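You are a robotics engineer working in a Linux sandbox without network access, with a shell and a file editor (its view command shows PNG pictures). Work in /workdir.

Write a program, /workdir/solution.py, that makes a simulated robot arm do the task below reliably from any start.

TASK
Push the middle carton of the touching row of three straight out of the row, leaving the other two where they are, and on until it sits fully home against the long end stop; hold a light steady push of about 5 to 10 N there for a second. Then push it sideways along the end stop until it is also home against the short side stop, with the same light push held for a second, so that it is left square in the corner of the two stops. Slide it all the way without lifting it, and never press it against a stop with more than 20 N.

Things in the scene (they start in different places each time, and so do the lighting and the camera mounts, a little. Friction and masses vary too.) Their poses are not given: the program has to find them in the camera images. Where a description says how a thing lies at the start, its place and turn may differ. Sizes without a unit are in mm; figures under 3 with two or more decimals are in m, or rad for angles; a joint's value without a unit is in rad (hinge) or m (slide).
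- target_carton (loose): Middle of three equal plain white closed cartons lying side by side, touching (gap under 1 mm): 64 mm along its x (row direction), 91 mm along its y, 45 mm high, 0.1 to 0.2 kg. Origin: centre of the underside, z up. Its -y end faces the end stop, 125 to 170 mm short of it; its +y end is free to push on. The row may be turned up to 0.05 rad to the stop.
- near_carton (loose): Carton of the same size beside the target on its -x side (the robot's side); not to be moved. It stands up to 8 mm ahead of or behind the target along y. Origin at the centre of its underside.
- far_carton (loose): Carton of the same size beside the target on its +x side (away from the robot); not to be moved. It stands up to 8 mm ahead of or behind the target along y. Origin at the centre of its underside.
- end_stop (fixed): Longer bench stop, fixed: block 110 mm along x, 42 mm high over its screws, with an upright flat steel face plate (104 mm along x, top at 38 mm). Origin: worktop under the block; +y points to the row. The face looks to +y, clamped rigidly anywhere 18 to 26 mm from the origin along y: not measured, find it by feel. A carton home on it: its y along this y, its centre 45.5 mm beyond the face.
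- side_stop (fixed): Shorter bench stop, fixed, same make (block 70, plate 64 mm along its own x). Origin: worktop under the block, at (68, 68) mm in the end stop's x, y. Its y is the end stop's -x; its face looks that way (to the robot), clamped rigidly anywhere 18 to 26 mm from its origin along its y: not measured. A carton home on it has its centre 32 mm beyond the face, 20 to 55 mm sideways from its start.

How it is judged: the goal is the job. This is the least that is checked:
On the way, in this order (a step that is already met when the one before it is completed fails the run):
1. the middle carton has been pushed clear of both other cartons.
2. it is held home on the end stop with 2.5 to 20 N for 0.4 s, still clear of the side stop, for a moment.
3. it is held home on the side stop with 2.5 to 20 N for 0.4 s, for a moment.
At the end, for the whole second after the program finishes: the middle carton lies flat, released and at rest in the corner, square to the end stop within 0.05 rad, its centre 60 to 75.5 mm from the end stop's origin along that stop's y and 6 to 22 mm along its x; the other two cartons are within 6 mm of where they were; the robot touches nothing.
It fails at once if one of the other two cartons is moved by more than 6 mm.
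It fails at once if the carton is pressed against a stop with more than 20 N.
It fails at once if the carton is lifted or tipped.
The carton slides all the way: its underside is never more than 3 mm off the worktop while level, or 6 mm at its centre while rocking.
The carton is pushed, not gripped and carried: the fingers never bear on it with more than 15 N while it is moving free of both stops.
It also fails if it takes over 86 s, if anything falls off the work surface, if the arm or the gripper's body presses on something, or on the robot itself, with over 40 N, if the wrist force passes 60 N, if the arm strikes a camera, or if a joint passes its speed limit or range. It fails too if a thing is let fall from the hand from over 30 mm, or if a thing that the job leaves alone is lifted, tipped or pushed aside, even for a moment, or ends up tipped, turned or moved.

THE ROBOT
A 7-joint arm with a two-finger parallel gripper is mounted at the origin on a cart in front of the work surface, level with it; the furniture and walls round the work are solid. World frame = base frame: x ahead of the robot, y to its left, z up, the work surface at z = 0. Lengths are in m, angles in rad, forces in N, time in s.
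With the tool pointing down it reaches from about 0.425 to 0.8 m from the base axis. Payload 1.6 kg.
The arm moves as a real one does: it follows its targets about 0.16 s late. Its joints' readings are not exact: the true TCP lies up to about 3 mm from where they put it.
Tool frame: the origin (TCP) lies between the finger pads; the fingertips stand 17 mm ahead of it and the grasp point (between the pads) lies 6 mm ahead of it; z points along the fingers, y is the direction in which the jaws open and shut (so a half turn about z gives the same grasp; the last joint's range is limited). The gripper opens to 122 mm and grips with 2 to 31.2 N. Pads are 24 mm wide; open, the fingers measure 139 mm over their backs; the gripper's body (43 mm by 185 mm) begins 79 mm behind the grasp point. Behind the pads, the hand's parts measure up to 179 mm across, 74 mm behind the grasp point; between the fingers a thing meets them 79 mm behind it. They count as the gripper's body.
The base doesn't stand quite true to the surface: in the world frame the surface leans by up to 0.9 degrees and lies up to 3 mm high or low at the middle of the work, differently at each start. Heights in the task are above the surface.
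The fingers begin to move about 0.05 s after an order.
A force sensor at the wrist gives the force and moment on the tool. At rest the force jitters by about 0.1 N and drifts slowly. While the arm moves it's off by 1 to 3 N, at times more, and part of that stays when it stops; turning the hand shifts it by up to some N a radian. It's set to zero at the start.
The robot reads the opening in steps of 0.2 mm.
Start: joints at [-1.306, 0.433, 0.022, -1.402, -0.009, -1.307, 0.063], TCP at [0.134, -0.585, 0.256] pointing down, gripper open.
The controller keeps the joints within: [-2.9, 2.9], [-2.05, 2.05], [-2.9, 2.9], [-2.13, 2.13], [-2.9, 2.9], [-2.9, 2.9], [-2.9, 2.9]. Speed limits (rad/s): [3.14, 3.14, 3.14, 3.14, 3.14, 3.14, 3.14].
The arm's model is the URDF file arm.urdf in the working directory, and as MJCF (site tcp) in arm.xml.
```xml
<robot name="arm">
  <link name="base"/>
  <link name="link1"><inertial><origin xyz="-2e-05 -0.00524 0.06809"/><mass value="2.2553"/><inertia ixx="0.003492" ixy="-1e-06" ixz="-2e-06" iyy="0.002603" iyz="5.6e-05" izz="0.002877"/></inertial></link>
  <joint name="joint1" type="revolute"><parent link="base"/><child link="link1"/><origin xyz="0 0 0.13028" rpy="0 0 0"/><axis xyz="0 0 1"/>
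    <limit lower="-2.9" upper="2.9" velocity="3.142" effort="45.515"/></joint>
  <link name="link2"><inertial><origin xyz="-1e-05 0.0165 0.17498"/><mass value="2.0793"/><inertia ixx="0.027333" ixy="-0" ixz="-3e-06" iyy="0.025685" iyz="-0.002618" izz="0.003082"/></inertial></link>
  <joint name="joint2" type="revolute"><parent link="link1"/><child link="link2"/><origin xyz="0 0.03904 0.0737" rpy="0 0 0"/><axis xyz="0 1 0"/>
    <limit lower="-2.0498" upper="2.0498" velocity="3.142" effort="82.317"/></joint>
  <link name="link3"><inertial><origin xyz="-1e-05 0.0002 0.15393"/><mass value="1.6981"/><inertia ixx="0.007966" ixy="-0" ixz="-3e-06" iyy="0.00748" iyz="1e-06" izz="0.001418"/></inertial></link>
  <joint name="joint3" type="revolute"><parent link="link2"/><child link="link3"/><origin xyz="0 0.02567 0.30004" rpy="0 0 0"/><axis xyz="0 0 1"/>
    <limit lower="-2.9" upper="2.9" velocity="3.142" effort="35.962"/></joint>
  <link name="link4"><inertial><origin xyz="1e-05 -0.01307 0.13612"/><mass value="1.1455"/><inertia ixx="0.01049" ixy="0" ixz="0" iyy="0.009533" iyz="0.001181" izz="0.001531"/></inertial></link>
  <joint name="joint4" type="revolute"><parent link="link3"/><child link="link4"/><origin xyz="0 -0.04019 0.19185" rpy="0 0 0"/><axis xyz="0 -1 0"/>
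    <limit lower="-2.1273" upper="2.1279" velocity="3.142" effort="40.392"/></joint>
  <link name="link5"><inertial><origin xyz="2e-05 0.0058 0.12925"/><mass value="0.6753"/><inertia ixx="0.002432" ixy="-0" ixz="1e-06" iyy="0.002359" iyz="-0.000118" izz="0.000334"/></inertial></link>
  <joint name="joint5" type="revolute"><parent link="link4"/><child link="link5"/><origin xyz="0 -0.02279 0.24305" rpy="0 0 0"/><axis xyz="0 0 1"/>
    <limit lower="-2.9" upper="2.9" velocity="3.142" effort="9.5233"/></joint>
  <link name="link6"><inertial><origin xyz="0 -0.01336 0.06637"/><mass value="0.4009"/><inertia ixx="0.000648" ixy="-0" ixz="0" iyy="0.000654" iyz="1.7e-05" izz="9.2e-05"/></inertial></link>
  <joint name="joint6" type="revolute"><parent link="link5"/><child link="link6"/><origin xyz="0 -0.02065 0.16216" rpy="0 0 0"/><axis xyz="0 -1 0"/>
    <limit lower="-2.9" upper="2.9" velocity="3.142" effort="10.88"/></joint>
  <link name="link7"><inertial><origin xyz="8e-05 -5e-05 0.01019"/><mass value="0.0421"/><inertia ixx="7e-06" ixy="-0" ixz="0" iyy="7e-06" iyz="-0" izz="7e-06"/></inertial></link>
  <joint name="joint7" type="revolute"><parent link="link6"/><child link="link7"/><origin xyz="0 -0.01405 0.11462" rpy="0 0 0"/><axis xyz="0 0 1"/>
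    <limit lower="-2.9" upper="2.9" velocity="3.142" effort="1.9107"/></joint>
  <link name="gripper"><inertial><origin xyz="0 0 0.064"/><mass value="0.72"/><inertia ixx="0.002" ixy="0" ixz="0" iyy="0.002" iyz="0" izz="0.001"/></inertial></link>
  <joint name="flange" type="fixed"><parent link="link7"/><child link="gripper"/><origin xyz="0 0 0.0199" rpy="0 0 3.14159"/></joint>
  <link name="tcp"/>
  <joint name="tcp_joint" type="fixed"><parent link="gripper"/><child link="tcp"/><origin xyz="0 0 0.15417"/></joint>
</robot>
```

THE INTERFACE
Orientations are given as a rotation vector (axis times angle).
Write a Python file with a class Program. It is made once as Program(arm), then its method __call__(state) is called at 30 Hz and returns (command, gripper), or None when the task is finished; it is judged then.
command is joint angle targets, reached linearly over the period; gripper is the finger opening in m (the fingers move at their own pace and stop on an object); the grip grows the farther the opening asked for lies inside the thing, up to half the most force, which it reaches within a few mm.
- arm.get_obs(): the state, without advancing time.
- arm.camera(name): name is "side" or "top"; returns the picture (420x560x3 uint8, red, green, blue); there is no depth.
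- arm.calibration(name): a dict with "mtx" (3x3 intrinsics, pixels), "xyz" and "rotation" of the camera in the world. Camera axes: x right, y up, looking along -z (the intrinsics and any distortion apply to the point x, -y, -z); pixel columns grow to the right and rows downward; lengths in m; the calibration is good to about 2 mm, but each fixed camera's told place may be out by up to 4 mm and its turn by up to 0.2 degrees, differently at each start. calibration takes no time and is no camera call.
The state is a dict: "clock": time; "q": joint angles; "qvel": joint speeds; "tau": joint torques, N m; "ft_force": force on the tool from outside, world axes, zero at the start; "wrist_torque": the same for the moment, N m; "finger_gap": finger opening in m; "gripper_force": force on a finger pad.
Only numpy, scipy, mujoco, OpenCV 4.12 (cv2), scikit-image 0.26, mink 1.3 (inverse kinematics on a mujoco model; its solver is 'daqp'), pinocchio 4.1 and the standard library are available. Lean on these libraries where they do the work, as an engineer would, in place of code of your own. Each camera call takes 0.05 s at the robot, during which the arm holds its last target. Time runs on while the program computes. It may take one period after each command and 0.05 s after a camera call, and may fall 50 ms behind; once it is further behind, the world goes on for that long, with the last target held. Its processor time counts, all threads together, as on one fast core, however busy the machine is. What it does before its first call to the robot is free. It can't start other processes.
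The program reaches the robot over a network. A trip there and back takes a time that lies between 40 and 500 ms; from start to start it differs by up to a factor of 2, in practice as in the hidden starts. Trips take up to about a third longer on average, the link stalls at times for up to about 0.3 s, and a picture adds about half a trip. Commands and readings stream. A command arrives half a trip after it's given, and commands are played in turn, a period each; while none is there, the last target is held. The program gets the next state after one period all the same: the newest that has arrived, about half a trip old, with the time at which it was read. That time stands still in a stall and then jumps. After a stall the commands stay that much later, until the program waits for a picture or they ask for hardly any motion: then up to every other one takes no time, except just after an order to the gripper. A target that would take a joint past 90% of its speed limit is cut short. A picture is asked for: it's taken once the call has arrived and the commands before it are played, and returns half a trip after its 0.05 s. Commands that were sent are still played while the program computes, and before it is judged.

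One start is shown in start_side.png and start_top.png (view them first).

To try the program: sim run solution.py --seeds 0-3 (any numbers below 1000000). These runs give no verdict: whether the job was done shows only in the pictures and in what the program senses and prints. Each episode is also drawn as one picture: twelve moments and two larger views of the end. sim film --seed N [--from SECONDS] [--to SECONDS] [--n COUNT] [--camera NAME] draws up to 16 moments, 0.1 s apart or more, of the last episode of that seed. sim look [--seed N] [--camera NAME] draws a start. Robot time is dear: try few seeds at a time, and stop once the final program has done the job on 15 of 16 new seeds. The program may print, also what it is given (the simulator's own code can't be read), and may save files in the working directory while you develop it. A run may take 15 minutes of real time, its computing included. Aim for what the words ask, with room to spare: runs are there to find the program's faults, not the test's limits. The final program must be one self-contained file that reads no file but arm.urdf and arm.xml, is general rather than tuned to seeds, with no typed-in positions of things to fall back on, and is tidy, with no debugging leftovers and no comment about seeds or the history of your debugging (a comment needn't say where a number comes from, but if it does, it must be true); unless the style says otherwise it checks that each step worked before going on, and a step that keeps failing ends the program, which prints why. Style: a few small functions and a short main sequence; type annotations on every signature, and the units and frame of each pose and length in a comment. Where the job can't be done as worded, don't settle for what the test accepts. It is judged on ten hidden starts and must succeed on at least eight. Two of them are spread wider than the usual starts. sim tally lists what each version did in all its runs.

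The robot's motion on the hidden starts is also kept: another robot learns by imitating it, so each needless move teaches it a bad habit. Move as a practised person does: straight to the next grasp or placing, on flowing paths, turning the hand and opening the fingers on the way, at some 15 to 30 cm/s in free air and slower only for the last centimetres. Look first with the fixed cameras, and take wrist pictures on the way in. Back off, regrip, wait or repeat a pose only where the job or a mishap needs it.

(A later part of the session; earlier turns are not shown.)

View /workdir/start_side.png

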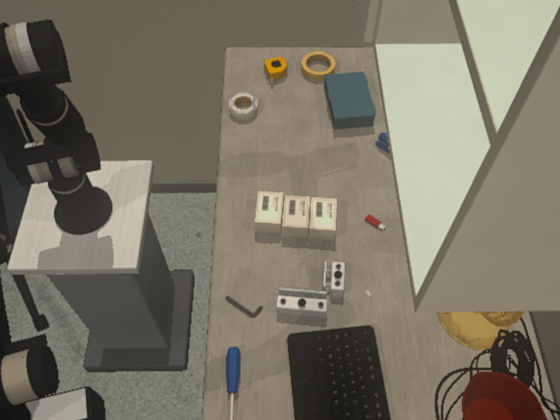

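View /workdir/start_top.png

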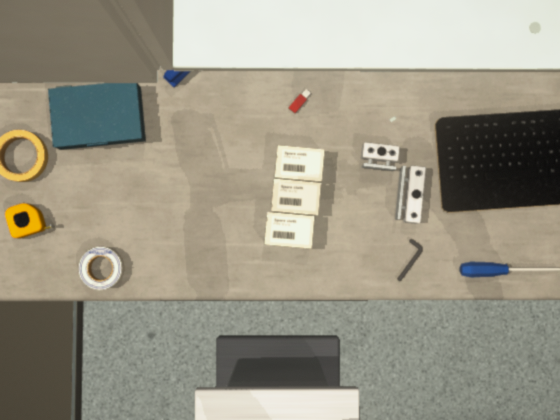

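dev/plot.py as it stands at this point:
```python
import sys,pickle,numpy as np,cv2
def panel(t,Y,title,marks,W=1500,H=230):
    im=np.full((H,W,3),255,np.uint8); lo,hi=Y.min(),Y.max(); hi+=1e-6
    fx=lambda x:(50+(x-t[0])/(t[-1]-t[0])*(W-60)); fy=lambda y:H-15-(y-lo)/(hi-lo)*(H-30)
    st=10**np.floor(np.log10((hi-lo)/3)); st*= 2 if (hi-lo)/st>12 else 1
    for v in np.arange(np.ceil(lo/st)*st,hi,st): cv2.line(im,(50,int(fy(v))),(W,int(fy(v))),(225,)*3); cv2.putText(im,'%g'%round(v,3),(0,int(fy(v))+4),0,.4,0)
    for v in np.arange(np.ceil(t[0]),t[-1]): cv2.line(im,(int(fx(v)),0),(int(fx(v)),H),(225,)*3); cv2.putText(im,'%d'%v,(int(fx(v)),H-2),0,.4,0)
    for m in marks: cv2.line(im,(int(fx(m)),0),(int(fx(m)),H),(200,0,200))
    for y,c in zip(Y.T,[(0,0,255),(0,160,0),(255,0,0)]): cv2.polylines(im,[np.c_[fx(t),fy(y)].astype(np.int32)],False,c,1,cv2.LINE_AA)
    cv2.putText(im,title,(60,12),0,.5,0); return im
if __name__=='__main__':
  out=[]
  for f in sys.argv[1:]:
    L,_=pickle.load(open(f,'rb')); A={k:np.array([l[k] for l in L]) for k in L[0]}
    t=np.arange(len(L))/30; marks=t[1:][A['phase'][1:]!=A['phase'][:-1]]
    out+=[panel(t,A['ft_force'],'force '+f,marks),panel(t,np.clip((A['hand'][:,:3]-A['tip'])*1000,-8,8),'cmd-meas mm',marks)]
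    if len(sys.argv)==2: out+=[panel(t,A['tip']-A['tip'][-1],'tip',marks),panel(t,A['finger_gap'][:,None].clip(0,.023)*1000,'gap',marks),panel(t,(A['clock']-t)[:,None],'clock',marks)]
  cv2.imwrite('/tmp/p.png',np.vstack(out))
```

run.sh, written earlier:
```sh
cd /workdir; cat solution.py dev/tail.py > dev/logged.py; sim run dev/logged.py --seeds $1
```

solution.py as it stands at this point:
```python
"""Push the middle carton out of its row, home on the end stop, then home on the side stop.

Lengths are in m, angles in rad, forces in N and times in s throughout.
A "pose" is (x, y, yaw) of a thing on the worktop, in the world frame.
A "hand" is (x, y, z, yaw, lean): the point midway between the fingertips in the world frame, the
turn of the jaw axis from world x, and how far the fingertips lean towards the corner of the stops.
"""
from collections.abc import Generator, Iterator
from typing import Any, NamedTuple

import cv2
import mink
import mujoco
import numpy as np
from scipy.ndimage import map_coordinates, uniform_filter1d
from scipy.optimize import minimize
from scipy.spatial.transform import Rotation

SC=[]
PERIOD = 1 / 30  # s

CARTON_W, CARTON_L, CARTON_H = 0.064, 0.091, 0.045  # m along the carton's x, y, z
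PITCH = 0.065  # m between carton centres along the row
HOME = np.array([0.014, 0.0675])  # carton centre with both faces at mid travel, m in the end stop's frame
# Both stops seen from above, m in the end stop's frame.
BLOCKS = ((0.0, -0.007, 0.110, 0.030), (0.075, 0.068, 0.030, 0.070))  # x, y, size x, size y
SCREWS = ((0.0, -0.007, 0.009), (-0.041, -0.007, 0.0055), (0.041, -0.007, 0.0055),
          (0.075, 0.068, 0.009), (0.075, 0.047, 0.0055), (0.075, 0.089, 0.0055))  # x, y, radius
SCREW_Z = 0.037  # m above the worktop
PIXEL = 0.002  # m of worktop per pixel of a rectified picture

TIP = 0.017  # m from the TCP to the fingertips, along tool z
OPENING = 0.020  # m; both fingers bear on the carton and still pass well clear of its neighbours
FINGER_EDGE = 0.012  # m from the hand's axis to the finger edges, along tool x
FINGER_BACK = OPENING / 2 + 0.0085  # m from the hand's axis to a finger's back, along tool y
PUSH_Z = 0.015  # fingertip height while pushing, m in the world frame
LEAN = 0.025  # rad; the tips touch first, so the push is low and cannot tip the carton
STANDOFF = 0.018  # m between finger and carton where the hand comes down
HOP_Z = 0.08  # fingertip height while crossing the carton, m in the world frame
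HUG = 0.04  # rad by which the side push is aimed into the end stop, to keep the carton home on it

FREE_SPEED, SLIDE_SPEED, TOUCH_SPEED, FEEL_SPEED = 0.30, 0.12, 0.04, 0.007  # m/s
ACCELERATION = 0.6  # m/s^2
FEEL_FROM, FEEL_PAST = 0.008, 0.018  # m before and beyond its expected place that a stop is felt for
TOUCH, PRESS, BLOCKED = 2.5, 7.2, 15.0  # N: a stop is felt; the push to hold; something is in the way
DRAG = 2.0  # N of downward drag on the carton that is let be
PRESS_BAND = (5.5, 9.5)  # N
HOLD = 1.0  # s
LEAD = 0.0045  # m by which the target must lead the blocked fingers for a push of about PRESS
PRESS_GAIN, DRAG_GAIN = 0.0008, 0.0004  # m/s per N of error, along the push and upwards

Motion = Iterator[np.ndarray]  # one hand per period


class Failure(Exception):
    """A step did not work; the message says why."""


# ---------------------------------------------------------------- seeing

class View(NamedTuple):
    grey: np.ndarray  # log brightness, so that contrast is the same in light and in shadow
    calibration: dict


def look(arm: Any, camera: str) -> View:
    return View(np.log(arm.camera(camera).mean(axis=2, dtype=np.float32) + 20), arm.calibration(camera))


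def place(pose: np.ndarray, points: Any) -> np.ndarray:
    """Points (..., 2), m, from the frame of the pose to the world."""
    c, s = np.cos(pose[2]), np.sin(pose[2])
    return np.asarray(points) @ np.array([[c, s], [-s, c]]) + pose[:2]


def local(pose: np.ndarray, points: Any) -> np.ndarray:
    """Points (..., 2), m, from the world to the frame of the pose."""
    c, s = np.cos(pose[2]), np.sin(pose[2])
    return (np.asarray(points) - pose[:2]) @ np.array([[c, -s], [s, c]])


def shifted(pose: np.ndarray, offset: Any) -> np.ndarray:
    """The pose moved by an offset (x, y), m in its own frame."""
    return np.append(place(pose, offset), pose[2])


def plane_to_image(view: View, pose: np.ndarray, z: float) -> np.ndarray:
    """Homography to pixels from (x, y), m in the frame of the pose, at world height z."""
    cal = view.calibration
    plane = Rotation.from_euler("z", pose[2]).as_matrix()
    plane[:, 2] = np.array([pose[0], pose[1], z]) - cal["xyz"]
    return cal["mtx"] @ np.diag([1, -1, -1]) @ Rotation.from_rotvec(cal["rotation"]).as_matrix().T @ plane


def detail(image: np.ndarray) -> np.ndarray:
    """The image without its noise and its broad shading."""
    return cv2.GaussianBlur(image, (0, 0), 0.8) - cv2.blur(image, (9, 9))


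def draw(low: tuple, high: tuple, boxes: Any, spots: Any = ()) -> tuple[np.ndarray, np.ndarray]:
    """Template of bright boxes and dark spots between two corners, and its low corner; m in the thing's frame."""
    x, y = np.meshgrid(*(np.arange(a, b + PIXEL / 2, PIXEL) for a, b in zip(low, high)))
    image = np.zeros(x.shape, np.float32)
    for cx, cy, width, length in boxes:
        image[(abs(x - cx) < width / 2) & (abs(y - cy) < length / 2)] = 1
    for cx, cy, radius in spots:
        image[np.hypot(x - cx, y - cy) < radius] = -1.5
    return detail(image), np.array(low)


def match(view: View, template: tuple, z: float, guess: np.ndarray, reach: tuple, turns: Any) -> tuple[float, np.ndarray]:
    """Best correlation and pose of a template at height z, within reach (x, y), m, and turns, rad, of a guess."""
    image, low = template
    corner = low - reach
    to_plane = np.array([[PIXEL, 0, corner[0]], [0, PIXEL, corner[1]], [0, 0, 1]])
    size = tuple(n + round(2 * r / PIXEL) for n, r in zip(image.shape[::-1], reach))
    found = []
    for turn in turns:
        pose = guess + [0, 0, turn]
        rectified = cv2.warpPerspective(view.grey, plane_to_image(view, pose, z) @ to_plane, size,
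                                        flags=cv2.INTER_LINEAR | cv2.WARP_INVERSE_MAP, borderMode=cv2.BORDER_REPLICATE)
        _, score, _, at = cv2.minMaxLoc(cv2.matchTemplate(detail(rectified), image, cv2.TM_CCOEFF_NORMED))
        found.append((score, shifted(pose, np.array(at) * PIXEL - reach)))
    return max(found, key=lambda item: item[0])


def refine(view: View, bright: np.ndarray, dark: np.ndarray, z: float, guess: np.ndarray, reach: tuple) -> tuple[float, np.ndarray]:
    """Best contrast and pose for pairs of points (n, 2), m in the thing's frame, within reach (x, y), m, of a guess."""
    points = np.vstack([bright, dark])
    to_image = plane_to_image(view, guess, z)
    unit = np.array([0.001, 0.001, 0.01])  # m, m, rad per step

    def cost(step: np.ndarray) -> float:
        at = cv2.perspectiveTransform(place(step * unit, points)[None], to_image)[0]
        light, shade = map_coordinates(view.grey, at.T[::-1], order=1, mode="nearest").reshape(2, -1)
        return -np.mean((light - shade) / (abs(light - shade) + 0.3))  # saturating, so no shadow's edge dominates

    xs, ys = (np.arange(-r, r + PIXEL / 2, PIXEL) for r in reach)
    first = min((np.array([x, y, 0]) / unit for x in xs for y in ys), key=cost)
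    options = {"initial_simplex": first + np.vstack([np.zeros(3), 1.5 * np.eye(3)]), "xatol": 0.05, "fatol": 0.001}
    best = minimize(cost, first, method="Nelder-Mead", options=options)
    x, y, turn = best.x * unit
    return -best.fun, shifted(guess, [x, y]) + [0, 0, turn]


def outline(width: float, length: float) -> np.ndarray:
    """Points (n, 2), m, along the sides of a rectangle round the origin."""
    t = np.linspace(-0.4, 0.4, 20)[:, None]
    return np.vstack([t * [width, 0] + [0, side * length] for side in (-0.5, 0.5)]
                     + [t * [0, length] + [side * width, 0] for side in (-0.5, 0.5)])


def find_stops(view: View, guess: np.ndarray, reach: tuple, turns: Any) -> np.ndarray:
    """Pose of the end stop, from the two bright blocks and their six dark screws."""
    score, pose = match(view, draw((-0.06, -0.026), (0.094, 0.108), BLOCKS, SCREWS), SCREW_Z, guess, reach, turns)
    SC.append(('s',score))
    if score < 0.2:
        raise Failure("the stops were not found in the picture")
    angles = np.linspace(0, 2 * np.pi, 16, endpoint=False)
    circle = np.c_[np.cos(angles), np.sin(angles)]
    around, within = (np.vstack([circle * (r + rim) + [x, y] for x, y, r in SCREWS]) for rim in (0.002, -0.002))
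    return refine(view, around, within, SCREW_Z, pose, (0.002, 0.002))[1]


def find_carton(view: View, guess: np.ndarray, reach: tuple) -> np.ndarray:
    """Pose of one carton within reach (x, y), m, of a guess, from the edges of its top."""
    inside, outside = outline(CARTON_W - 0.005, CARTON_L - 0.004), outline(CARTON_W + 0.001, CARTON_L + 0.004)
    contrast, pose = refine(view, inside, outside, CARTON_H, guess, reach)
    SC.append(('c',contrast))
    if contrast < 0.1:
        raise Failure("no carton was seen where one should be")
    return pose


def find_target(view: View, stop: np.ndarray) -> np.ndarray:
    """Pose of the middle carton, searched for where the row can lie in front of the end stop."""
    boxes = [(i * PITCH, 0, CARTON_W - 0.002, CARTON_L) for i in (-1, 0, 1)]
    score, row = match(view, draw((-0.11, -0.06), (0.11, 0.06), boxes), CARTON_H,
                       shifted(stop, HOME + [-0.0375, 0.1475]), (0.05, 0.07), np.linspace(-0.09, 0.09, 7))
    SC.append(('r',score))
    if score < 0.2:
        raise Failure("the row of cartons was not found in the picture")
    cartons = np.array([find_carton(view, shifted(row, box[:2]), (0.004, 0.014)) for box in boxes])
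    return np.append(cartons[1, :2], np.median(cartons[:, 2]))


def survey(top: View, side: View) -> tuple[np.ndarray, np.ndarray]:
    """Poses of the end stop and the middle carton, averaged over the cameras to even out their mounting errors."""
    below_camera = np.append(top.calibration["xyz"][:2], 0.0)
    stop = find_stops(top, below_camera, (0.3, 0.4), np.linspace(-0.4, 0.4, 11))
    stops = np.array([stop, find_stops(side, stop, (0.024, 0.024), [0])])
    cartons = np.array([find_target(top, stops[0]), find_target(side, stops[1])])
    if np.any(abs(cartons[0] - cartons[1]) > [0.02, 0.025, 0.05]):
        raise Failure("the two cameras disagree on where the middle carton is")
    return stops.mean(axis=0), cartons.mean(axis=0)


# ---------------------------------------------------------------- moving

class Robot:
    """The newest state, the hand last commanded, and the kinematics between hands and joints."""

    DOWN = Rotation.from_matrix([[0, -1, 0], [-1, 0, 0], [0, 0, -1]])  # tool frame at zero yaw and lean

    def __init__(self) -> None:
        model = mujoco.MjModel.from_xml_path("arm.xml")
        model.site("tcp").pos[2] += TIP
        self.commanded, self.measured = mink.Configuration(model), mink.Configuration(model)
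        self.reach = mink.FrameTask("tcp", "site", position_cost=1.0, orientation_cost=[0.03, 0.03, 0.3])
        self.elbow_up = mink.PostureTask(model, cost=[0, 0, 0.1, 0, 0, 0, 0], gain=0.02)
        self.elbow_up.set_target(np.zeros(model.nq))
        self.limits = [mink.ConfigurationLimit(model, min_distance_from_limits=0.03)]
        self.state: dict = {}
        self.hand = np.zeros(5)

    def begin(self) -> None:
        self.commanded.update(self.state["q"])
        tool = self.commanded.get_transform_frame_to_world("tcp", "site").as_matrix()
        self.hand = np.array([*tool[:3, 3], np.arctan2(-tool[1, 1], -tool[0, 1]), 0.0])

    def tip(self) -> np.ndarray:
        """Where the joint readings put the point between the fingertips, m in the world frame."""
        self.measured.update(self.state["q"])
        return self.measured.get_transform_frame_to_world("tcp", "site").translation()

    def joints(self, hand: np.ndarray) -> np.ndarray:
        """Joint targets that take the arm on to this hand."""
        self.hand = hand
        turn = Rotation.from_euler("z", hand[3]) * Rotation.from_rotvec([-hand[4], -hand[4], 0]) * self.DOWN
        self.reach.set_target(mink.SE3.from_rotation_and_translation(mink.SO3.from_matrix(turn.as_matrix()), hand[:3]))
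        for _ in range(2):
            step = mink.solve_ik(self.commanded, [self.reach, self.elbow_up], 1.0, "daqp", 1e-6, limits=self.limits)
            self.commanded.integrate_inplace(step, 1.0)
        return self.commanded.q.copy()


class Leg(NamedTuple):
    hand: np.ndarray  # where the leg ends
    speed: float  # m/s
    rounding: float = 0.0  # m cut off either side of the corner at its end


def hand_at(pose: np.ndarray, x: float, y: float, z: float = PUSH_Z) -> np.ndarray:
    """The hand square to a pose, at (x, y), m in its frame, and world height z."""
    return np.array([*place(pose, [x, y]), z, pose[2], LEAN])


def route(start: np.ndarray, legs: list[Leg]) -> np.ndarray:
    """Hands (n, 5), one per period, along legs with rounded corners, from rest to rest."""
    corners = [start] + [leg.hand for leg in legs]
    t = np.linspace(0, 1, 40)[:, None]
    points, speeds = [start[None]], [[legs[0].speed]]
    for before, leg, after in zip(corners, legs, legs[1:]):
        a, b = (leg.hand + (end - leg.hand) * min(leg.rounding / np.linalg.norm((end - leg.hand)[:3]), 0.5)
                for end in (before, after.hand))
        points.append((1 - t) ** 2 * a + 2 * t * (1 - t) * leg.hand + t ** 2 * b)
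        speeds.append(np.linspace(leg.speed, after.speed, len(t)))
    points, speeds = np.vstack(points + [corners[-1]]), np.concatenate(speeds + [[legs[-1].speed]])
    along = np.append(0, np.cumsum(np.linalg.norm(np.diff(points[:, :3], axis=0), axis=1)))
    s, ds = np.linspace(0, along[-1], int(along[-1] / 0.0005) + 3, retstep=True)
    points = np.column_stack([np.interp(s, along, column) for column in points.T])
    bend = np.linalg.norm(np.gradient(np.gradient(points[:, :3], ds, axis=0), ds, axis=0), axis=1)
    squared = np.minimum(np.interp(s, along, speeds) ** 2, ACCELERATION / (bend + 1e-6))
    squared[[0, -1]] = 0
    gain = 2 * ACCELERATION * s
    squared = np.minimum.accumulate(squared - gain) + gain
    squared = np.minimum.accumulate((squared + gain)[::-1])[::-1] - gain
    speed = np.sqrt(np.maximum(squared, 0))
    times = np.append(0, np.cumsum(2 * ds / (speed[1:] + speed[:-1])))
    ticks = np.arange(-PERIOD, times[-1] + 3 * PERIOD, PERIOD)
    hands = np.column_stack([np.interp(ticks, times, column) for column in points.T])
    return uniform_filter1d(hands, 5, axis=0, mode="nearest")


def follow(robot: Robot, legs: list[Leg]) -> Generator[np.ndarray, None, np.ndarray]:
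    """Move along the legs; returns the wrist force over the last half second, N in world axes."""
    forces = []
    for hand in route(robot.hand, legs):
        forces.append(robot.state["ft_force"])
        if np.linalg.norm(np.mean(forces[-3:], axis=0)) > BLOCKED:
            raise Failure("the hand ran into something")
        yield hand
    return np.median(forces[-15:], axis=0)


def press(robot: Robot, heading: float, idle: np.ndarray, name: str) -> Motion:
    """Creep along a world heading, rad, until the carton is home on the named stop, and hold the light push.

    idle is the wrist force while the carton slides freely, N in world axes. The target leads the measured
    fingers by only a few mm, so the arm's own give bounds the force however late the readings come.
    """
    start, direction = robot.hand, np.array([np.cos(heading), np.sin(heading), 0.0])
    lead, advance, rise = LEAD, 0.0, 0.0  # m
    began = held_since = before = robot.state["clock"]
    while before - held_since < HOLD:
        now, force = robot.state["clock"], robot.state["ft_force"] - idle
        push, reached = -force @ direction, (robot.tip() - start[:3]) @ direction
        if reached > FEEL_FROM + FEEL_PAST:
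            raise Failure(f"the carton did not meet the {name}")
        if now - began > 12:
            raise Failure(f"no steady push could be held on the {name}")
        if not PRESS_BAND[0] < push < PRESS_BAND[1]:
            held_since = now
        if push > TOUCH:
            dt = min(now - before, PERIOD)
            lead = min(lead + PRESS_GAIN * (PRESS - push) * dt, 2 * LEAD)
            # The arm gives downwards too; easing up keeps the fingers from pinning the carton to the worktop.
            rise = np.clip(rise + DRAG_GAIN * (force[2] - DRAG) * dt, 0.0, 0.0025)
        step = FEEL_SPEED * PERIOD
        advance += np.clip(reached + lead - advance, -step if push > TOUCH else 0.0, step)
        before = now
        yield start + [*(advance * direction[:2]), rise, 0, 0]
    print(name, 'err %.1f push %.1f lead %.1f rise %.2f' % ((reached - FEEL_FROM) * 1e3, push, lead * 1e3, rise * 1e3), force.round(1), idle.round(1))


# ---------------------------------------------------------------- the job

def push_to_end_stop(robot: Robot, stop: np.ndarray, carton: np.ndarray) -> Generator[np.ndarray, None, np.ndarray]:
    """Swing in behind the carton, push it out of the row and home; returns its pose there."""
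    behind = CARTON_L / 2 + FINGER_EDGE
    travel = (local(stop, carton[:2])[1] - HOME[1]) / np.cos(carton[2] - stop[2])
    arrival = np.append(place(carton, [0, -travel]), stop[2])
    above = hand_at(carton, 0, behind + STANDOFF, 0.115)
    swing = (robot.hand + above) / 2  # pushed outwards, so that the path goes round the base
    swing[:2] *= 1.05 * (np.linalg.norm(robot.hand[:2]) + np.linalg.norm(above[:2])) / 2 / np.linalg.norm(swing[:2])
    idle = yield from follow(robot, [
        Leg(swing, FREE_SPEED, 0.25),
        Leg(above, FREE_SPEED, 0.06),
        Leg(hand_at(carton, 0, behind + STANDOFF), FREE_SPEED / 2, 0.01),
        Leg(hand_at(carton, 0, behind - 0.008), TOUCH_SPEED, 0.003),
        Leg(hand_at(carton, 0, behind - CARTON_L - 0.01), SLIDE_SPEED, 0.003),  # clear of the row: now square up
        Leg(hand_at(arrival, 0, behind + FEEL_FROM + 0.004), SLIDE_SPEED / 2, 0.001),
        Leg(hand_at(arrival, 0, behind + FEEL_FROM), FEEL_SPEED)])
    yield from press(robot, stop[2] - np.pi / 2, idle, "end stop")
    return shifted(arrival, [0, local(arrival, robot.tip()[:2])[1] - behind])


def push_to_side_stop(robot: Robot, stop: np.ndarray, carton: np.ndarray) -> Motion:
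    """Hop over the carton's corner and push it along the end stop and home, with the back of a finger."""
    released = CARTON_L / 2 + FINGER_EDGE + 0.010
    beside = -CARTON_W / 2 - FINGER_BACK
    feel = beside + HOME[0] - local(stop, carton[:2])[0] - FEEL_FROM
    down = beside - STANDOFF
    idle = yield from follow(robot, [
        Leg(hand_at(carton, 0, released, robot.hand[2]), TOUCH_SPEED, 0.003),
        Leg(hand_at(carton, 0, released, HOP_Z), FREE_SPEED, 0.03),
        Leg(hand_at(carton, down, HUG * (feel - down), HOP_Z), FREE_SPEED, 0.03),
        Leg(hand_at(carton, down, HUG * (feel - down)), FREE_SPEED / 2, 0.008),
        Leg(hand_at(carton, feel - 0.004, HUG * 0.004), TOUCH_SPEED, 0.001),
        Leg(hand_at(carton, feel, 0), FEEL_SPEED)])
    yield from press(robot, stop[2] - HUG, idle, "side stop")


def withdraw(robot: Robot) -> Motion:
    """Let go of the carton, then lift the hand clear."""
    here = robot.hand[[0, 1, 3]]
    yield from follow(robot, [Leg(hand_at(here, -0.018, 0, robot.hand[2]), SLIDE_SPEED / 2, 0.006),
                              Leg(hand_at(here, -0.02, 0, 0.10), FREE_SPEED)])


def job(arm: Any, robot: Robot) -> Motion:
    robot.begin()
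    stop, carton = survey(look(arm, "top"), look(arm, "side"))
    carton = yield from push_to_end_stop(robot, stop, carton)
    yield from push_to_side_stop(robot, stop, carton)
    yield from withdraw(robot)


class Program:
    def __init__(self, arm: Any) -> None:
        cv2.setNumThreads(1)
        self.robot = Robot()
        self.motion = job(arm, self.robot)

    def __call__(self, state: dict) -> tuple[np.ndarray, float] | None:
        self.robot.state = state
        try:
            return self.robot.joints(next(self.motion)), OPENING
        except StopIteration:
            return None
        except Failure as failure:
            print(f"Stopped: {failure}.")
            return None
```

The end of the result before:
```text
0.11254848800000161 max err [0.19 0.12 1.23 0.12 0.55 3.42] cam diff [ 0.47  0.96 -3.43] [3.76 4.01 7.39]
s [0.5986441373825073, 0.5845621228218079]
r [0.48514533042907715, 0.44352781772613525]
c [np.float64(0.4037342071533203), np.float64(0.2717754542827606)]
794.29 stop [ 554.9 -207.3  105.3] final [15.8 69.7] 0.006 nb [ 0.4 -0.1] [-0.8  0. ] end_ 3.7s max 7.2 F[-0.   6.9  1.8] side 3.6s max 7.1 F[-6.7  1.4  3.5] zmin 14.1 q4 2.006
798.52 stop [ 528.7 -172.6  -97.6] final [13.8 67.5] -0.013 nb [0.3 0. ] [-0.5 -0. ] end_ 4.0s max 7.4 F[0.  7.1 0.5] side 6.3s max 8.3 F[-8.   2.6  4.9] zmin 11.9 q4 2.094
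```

```bash
cd /workdir; python - <<'E'
import re
s=open('solution.py').read()
def rep(a,b):
    global s
    assert a in s,a
    s=s.replace(a,b)
s=re.sub(r"    SC.append.*\n","",s); rep("SC=[]\n","")
s=re.sub(r"    print\(name, 'err.*\n","",s)
rep('score < 0.2:\n        raise Failure("the stops','score < 0.35:\n        raise Failure("the stops')
rep('score < 0.2:','score < 0.3:'); rep('contrast < 0.1:','contrast < 0.15:')
a=s.index('def job(');b=s.index('class Program')
s=s[:a]+'''def check_corner(view: View, stop: np.ndarray) -> None:
    """See that the carton lies square in the corner, wherever in their travel the two faces are clamped."""
    stop = find_stops(view, stop, (0.024, 0.024), [0])
    carton = find_carton(view, shifted(stop, HOME), (0.014, 0.014))
    if np.any(abs(local(stop, carton[:2]) - HOME) > 0.007) or abs(carton[2] - stop[2]) > 0.05:
        raise Failure("the carton is not square in the corner")


def job(arm: Any, robot: Robot) -> Motion:
    robot.begin()
    stop, carton = survey(look(arm, "top"), look(arm, "side"))
    try:
        carton = yield from push_to_end_stop(robot, stop, carton)
        yield from push_to_side_stop(robot, stop, carton)
    except Failure:
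        yield from route(robot.hand, [Leg(np.append(robot.tip(), robot.hand[3:]), SLIDE_SPEED)])  # stop pushing
        raise
    yield from withdraw(robot)
    check_corner(look(arm, "side"), stop)
    print("The carton is home in the corner.")


'''+s[b:]
rep('''    def begin(self) -> None:
''','''    def begin(self) -> None:
        """Start commanding from where the arm stands."""
''')
open('solution.py','w').write(s)
E
sh dev/run.sh 3,7,15,19 2>&1| grep -v drawn;  python dev/eval.py $(ls logs/*|tail -4); python dev/plot.py $(ls logs/*|tail -4)
```

View /tmp/p.png

View /tmp/e.png

```text
seed 3: ran (21.39 s, 0.1 s of it while the program computed)
  peaks (forces smoothed over 0.04 s; joint_speed as a share of its limit): {'wrist_N': 11.53, 'joint_speed': 0.2}
  printed:
    The carton is home in the corner.
    /workdir/logs/1799219960.07.pkl
seed 7: ran (23.62 s, 0.09 s of it while the program computed)
  peaks (forces smoothed over 0.04 s; joint_speed as a share of its limit): {'wrist_N': 11.43, 'joint_speed': 0.24}
  printed:
    The carton is home in the corner.
    /workdir/logs/1799219962.80.pkl
seed 15: ran (22.65 s, 0.1 s of it while the program computed)
  peaks (forces smoothed over 0.04 s; joint_speed as a share of its limit): {'wrist_N': 11.33, 'joint_speed': 0.22}
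  printed:
    The carton is home in the corner.
    /workdir/logs/1799219962.16.pkl
seed 19: ran (24.04 s, 0.09 s of it while the program computed)
  peaks (forces smoothed over 0.04 s; joint_speed as a share of its limit): {'wrist_N': 12.16, 'joint_speed': 0.21}
  printed:
    Stopped: the carton is not square in the corner.
    /workdir/logs/1799219962.21.pkl
4 run
960.07 stop [ 582.5 -176.5   19.8] final [10.1 63.7] 0.006 nb [0.4 0. ] [-0.6 -0.1] end_ 1.6s max 7.4 F[-0.3  7.1  2.1] side 1.7s max 8.6 F[-7.9  1.4  6. ] zmin 11.7 q4 1.939
962.16 stop [ 494.9 -126.8 -105.7] final [10.4 67.2] -0.015 nb [0.2 0.3] [-0.4 -0. ] end_ 1.7s max 7.2 F[0.7 6.9 0.3] side 1.7s max 8.3 F[-7.1  0.9  6.4] zmin 12.6 q4 2.098
962.21 stop [ 533.2  -46.  -101.8] final [17.2 64. ] -0.014 nb [-0.1  0.1] [-0.5  0. ] end_ 1.7s max 7.0 F[0.7 6.7 0.5] side 1.7s max 8.3 F[-7.   1.5  6.1] zmin 10.7 q4 2.095
962.80 stop [543.  -59.4 -62. ] final [16.2 66. ] 0.012 nb [0.2 0.2] [-0.5  0. ] end_ 1.7s max 6.9 F[1.2 6.6 0.5] side 1.6s max 8.1 F[-7.3  1.1  6.3] zmin 11.0 q4 2.059
```

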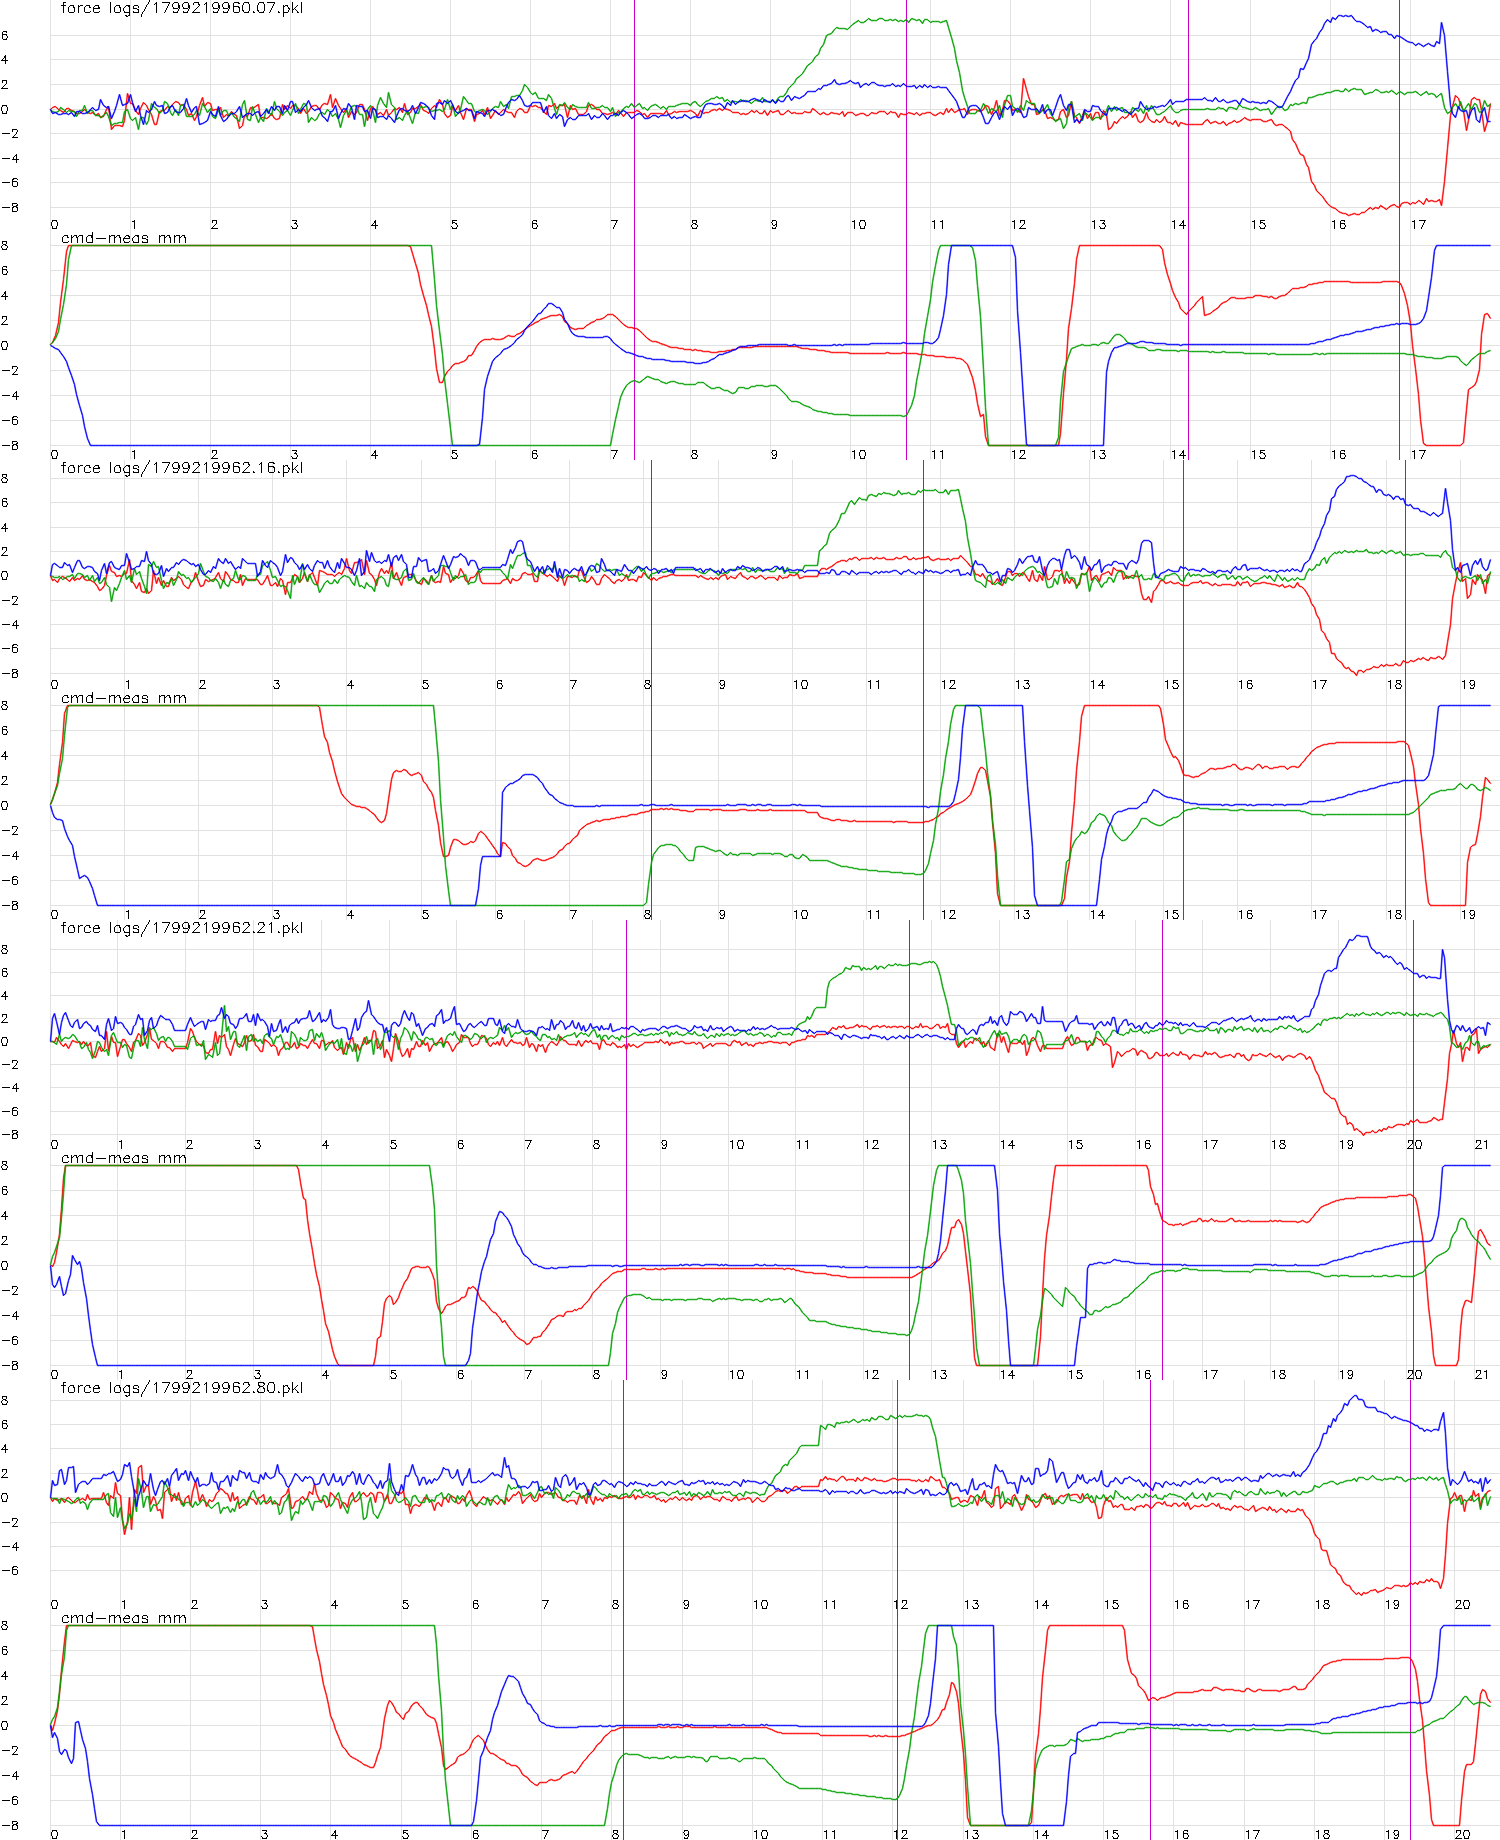

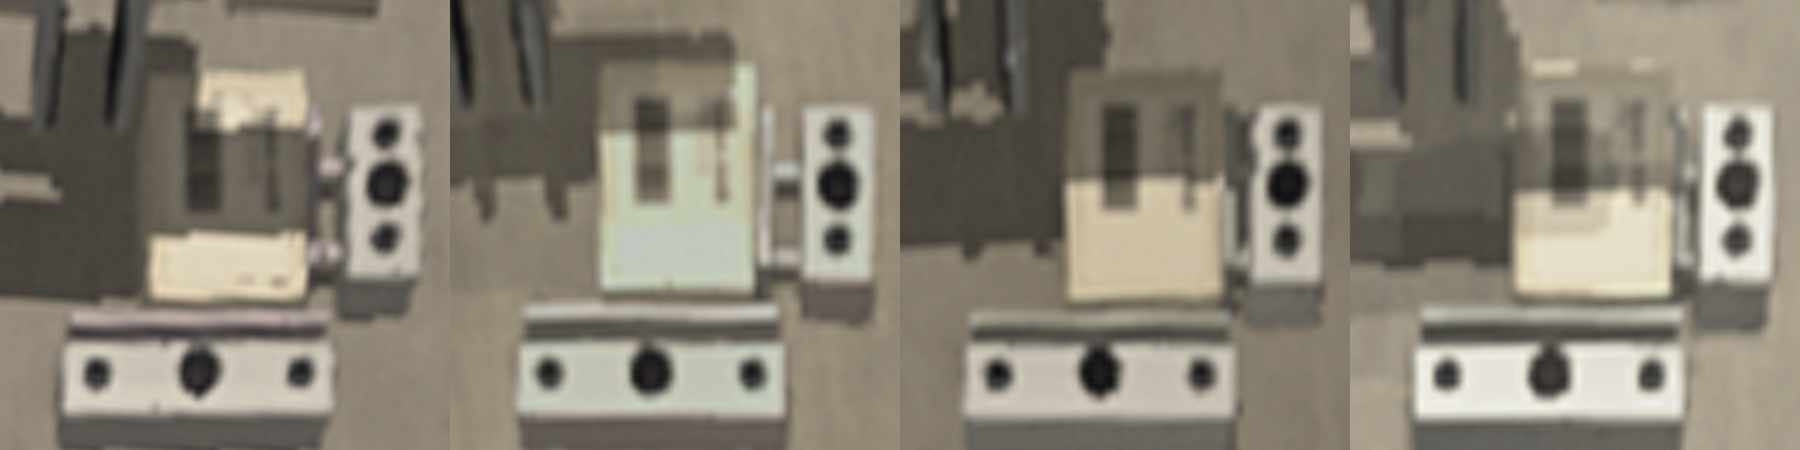

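```bash
cd /workdir; python - <<'E'
s=open('solution.py').read()
def rep(a,b):
    global s
    assert a in s,a
    s=s.replace(a,b)
a=s.index('    start, direction = robot.hand');b=s.index('# ---------------------------------------------------------------- the job')
s=s[:a]+'''    start, direction = robot.hand, np.array([np.cos(heading), np.sin(heading), 0.0])
    outwards = max(direction[:2] @ start[:2] / np.linalg.norm(start[:2]), 0.0)
    lead, rise = LEAD, RISE * outwards  # m
    offset = np.zeros(2)  # m from the start, along the push and upwards
    touched = False
    began = held_since = before = robot.state["clock"]
    while before - held_since < HOLD:
        now, force = robot.state["clock"], robot.state["ft_force"] - idle
        push, drag, reached = -force @ direction, force[2], (robot.tip() - start[:3]) @ direction
        if reached > FEEL_FROM + FEEL_PAST:
            raise Failure(f"the carton did not meet the {name}")
        if now - began > 12:
            raise Failure(f"no steady push could be held on the {name}")
        if not (PRESS_BAND[0] < push < PRESS_BAND[1] and drag < 3 * DRAG):
            held_since = now
        touched = push > (TOUCH / 2 if touched else TOUCH)
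        if touched:
            dt = min(now - before, PERIOD)
            lead = min(lead + PRESS_GAIN * (PRESS - push) * dt, 2 * LEAD)
            rise = np.clip(rise + DRAG_GAIN * (drag - DRAG) * dt, 0.0, 2 * RISE)
            goal = [reached + lead + rise, rise]  # easing up also eases the push, so the lead grows with it
        else:
            goal = [max(offset[0], reached + LEAD), 0.0]
        offset += np.clip(goal - offset, -FEEL_SPEED * PERIOD, FEEL_SPEED * PERIOD)
        before = now
        yield start + [*(offset[0] * direction[:2]), offset[1], 0, 0]


'''+s[b:]
rep('''however late the readings come.
''','''however late the readings come.
    Pushing outwards, the arm also gives downwards; the target eases up so that the fingers' friction does not
    pin the carton to the worktop, which would take the push in place of the stop.
''')
rep('DRAG = 2.0','DRAG = 1.5')
rep('PRESS_GAIN, DRAG','RISE = 0.0025  # m by which the target first eases up in a push straight away from the base\nPRESS_GAIN, DRAG')
rep('0.0008, 0.0004','0.0007, 0.0005')
rep('2.5, 7.2, 15.0','2.5, 7.5, 15.0')
rep('released, robot.hand[2])','released)')
rep('here = robot.hand[[0, 1, 3]]','here = np.append(robot.tip()[:2], robot.hand[3])')
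rep('-0.018, 0, robot.hand[2])','-0.013, 0)'); rep('-0.02, 0, 0.10','-0.015, 0, 0.10')
open('solution.py','w').write(s)
E
python - <<'E'
import sys; sys.path.insert(0,'/workdir')
import pickle,glob,numpy as np,solution as S
np.set_printoptions(precision=3,suppress=True,linewidth=200)
V=lambda p:S.View(np.log(p[0].mean(2,dtype='f')+20),p[1])
for f in sorted(glob.glob('/workdir/logs/*'))[1:]:
    L,(a,b)=pickle.load(open(f,'rb'))
    stop,c=S.survey(V(a['top']),V(a['side'])); v=V(b['side']); st=S.find_stops(v,stop,(.024,.024),[0]); s0=S.find_stops(V(a['side']),stop,(.024,.024),[0])
    print(f[-10:],(st-s0)*1e3,[ (S.local(st,e[:2])*1e3,round(e[2]-st[2],3)) for e in [S.find_carton(v,S.shifted(st,S.HOME),(r,r)) for r in(.014,.008)]])
    print('   start',L[0]['q'],L[0]['tip'],L[5]['ft_force'],L[5]['tip'],L[12]['tip'])
E
sh dev/run.sh 0,19 2>&1| grep -v drawn;  python dev/eval.py $(ls logs/*|tail -2); python dev/plot.py $(ls logs/*|tail -2)
```

View /tmp/p.png

```text
794.29.pkl [-0.008 -0.009 -0.1  ] [(array([15.816, 69.735]), np.float64(0.007)), (array([15.816, 69.735]), np.float64(0.007))]
   start [-1.31   0.433  0.026 -1.402 -0.004 -1.305  0.064] [ 0.135 -0.585  0.238] [ 0.131  0.311 -0.174] [ 0.135 -0.585  0.238] [ 0.135 -0.585  0.238]
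798.52.pkl [-0.105  0.769 -4.777] [(array([13.663, 66.77 ]), np.float64(-0.008)), (array([13.663, 66.77 ]), np.float64(-0.008))]
   start [-1.301  0.433  0.026 -1.409 -0.006 -1.304  0.066] [ 0.139 -0.581  0.235] [-0.083  0.021  0.135] [ 0.138 -0.582  0.235] [ 0.138 -0.582  0.235]
960.07.pkl [0.003 0.003 0.067] [(array([10.058, 63.707]), np.float64(0.005)), (array([10.058, 63.707]), np.float64(0.005))]
   start [-1.301  0.433  0.026 -1.409 -0.004 -1.304  0.063] [ 0.139 -0.581  0.235] [-0.272 -0.07  -0.336] [ 0.139 -0.581  0.235] [ 0.14  -0.581  0.235]
962.16.pkl [-0.056  0.029 -0.598] [(array([10.388, 67.164]), np.float64(-0.015)), (array([10.388, 67.164]), np.float64(-0.015))]
   start [-1.301  0.442  0.026 -1.403 -0.004 -1.304  0.065] [ 0.14  -0.584  0.232] [-0.084 -0.308  0.695] [ 0.14  -0.584  0.233] [ 0.141 -0.586  0.233]
962.21.pkl [-0.003  0.002 -0.218] [(array([17.302, 53.621]), np.float64(-0.009)), (array([17.166, 63.973]), np.float64(-0.014))]
   start [-1.302  0.443  0.026 -1.411 -0.006 -1.304  0.063] [ 0.138 -0.582  0.229] [-0.212 -0.021  1.624] [ 0.139 -0.582  0.23 ] [ 0.141 -0.58   0.224]
962.80.pkl [-0.002 -0.001 -0.033] [(array([16.731, 54.629]), np.float64(-0.0)), (array([16.238, 65.967]), np.float64(0.013))]
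   start [-1.303  0.443  0.026 -1.411 -0.003 -1.304  0.065] [ 0.139 -0.581  0.229] [-0.041 -0.108  2.295] [ 0.139 -0.582  0.23 ] [ 0.141 -0.58   0.224]
seed 0: ran (23.27 s, 0.1 s of it while the program computed)
  peaks (forces smoothed over 0.04 s; joint_speed as a share of its limit): {'wrist_N': 11.47, 'joint_speed': 0.24}
  printed:
    Stopped: the carton is not square in the corner.
    /workdir/logs/1799220079.99.pkl
seed 19: ran (24.46 s, 0.09 s of it while the program computed)
  peaks (forces smoothed over 0.04 s; joint_speed as a share of its limit): {'wrist_N': 12.46, 'joint_speed': 0.21}
  printed:
    Stopped: the carton is not square in the corner.
    /workdir/logs/1799220080.78.pkl
2 run
079.99 stop [ 506.3 -225.7 -117.6] final [23.1 63.5] 0.012 nb [0.1 0. ] [-0.6 -0. ] end_ 1.6s max 7.7 F[-0.1  7.5  0.4] side 1.9s max 9.0 F[-8.5  1.4  1.9] zmin 12.1 q4 2.097
080.78 stop [ 533.2  -46.  -101.8] final [17.2 64. ] -0.013 nb [0.1 0.1] [-0.5  0. ] end_ 1.7s max 7.1 F[0.7 6.7 0.5] side 2.1s max 9.2 F[-8.2  1.9  2.5] zmin 10.7 q4 2.095
```

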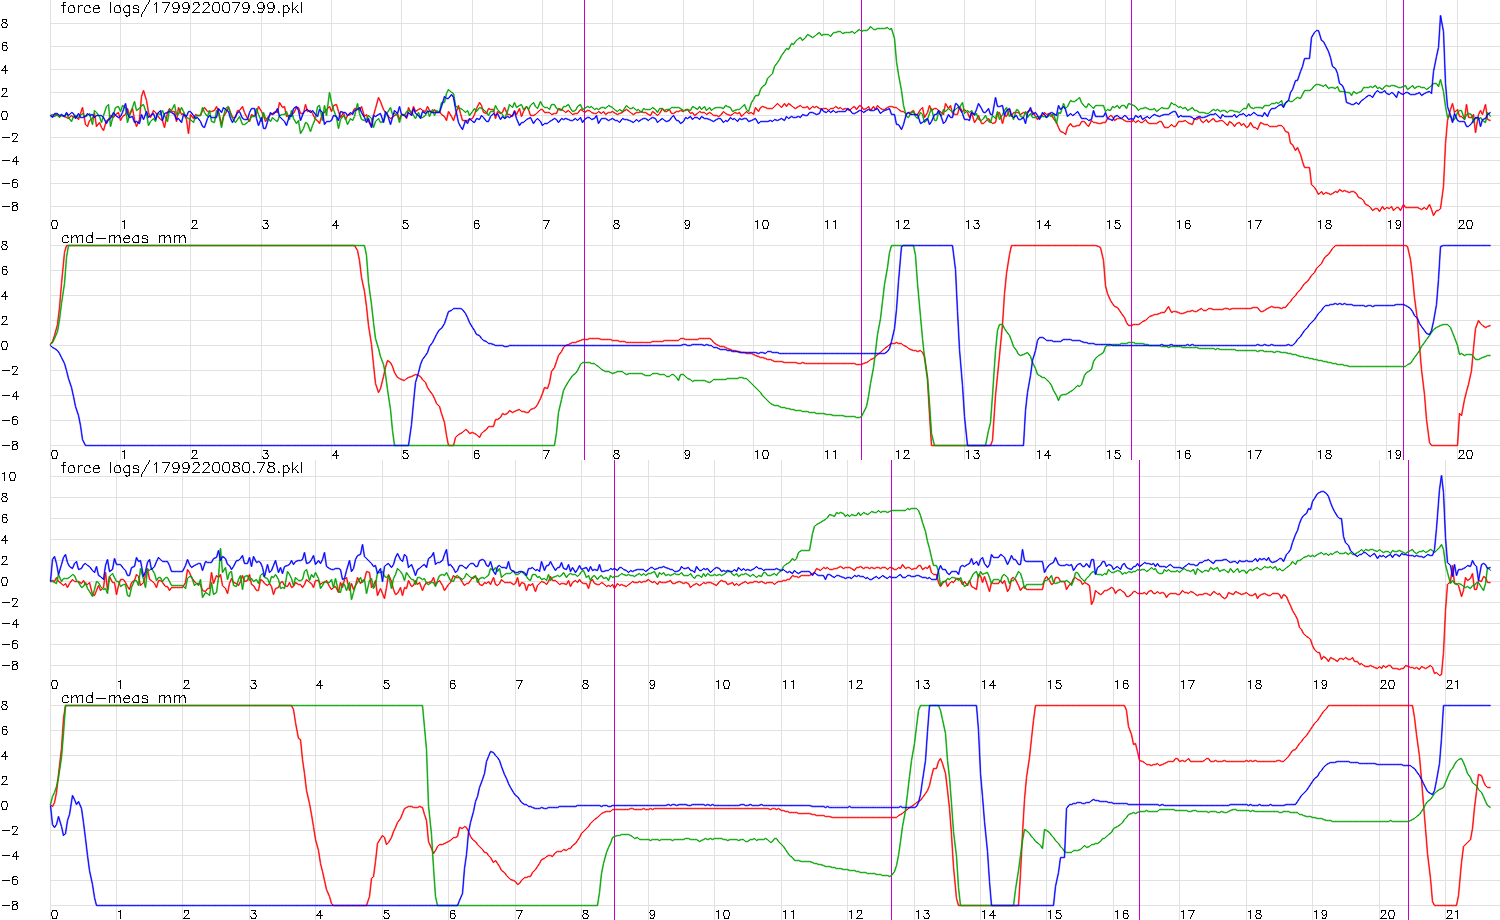

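View /tmp/e.png

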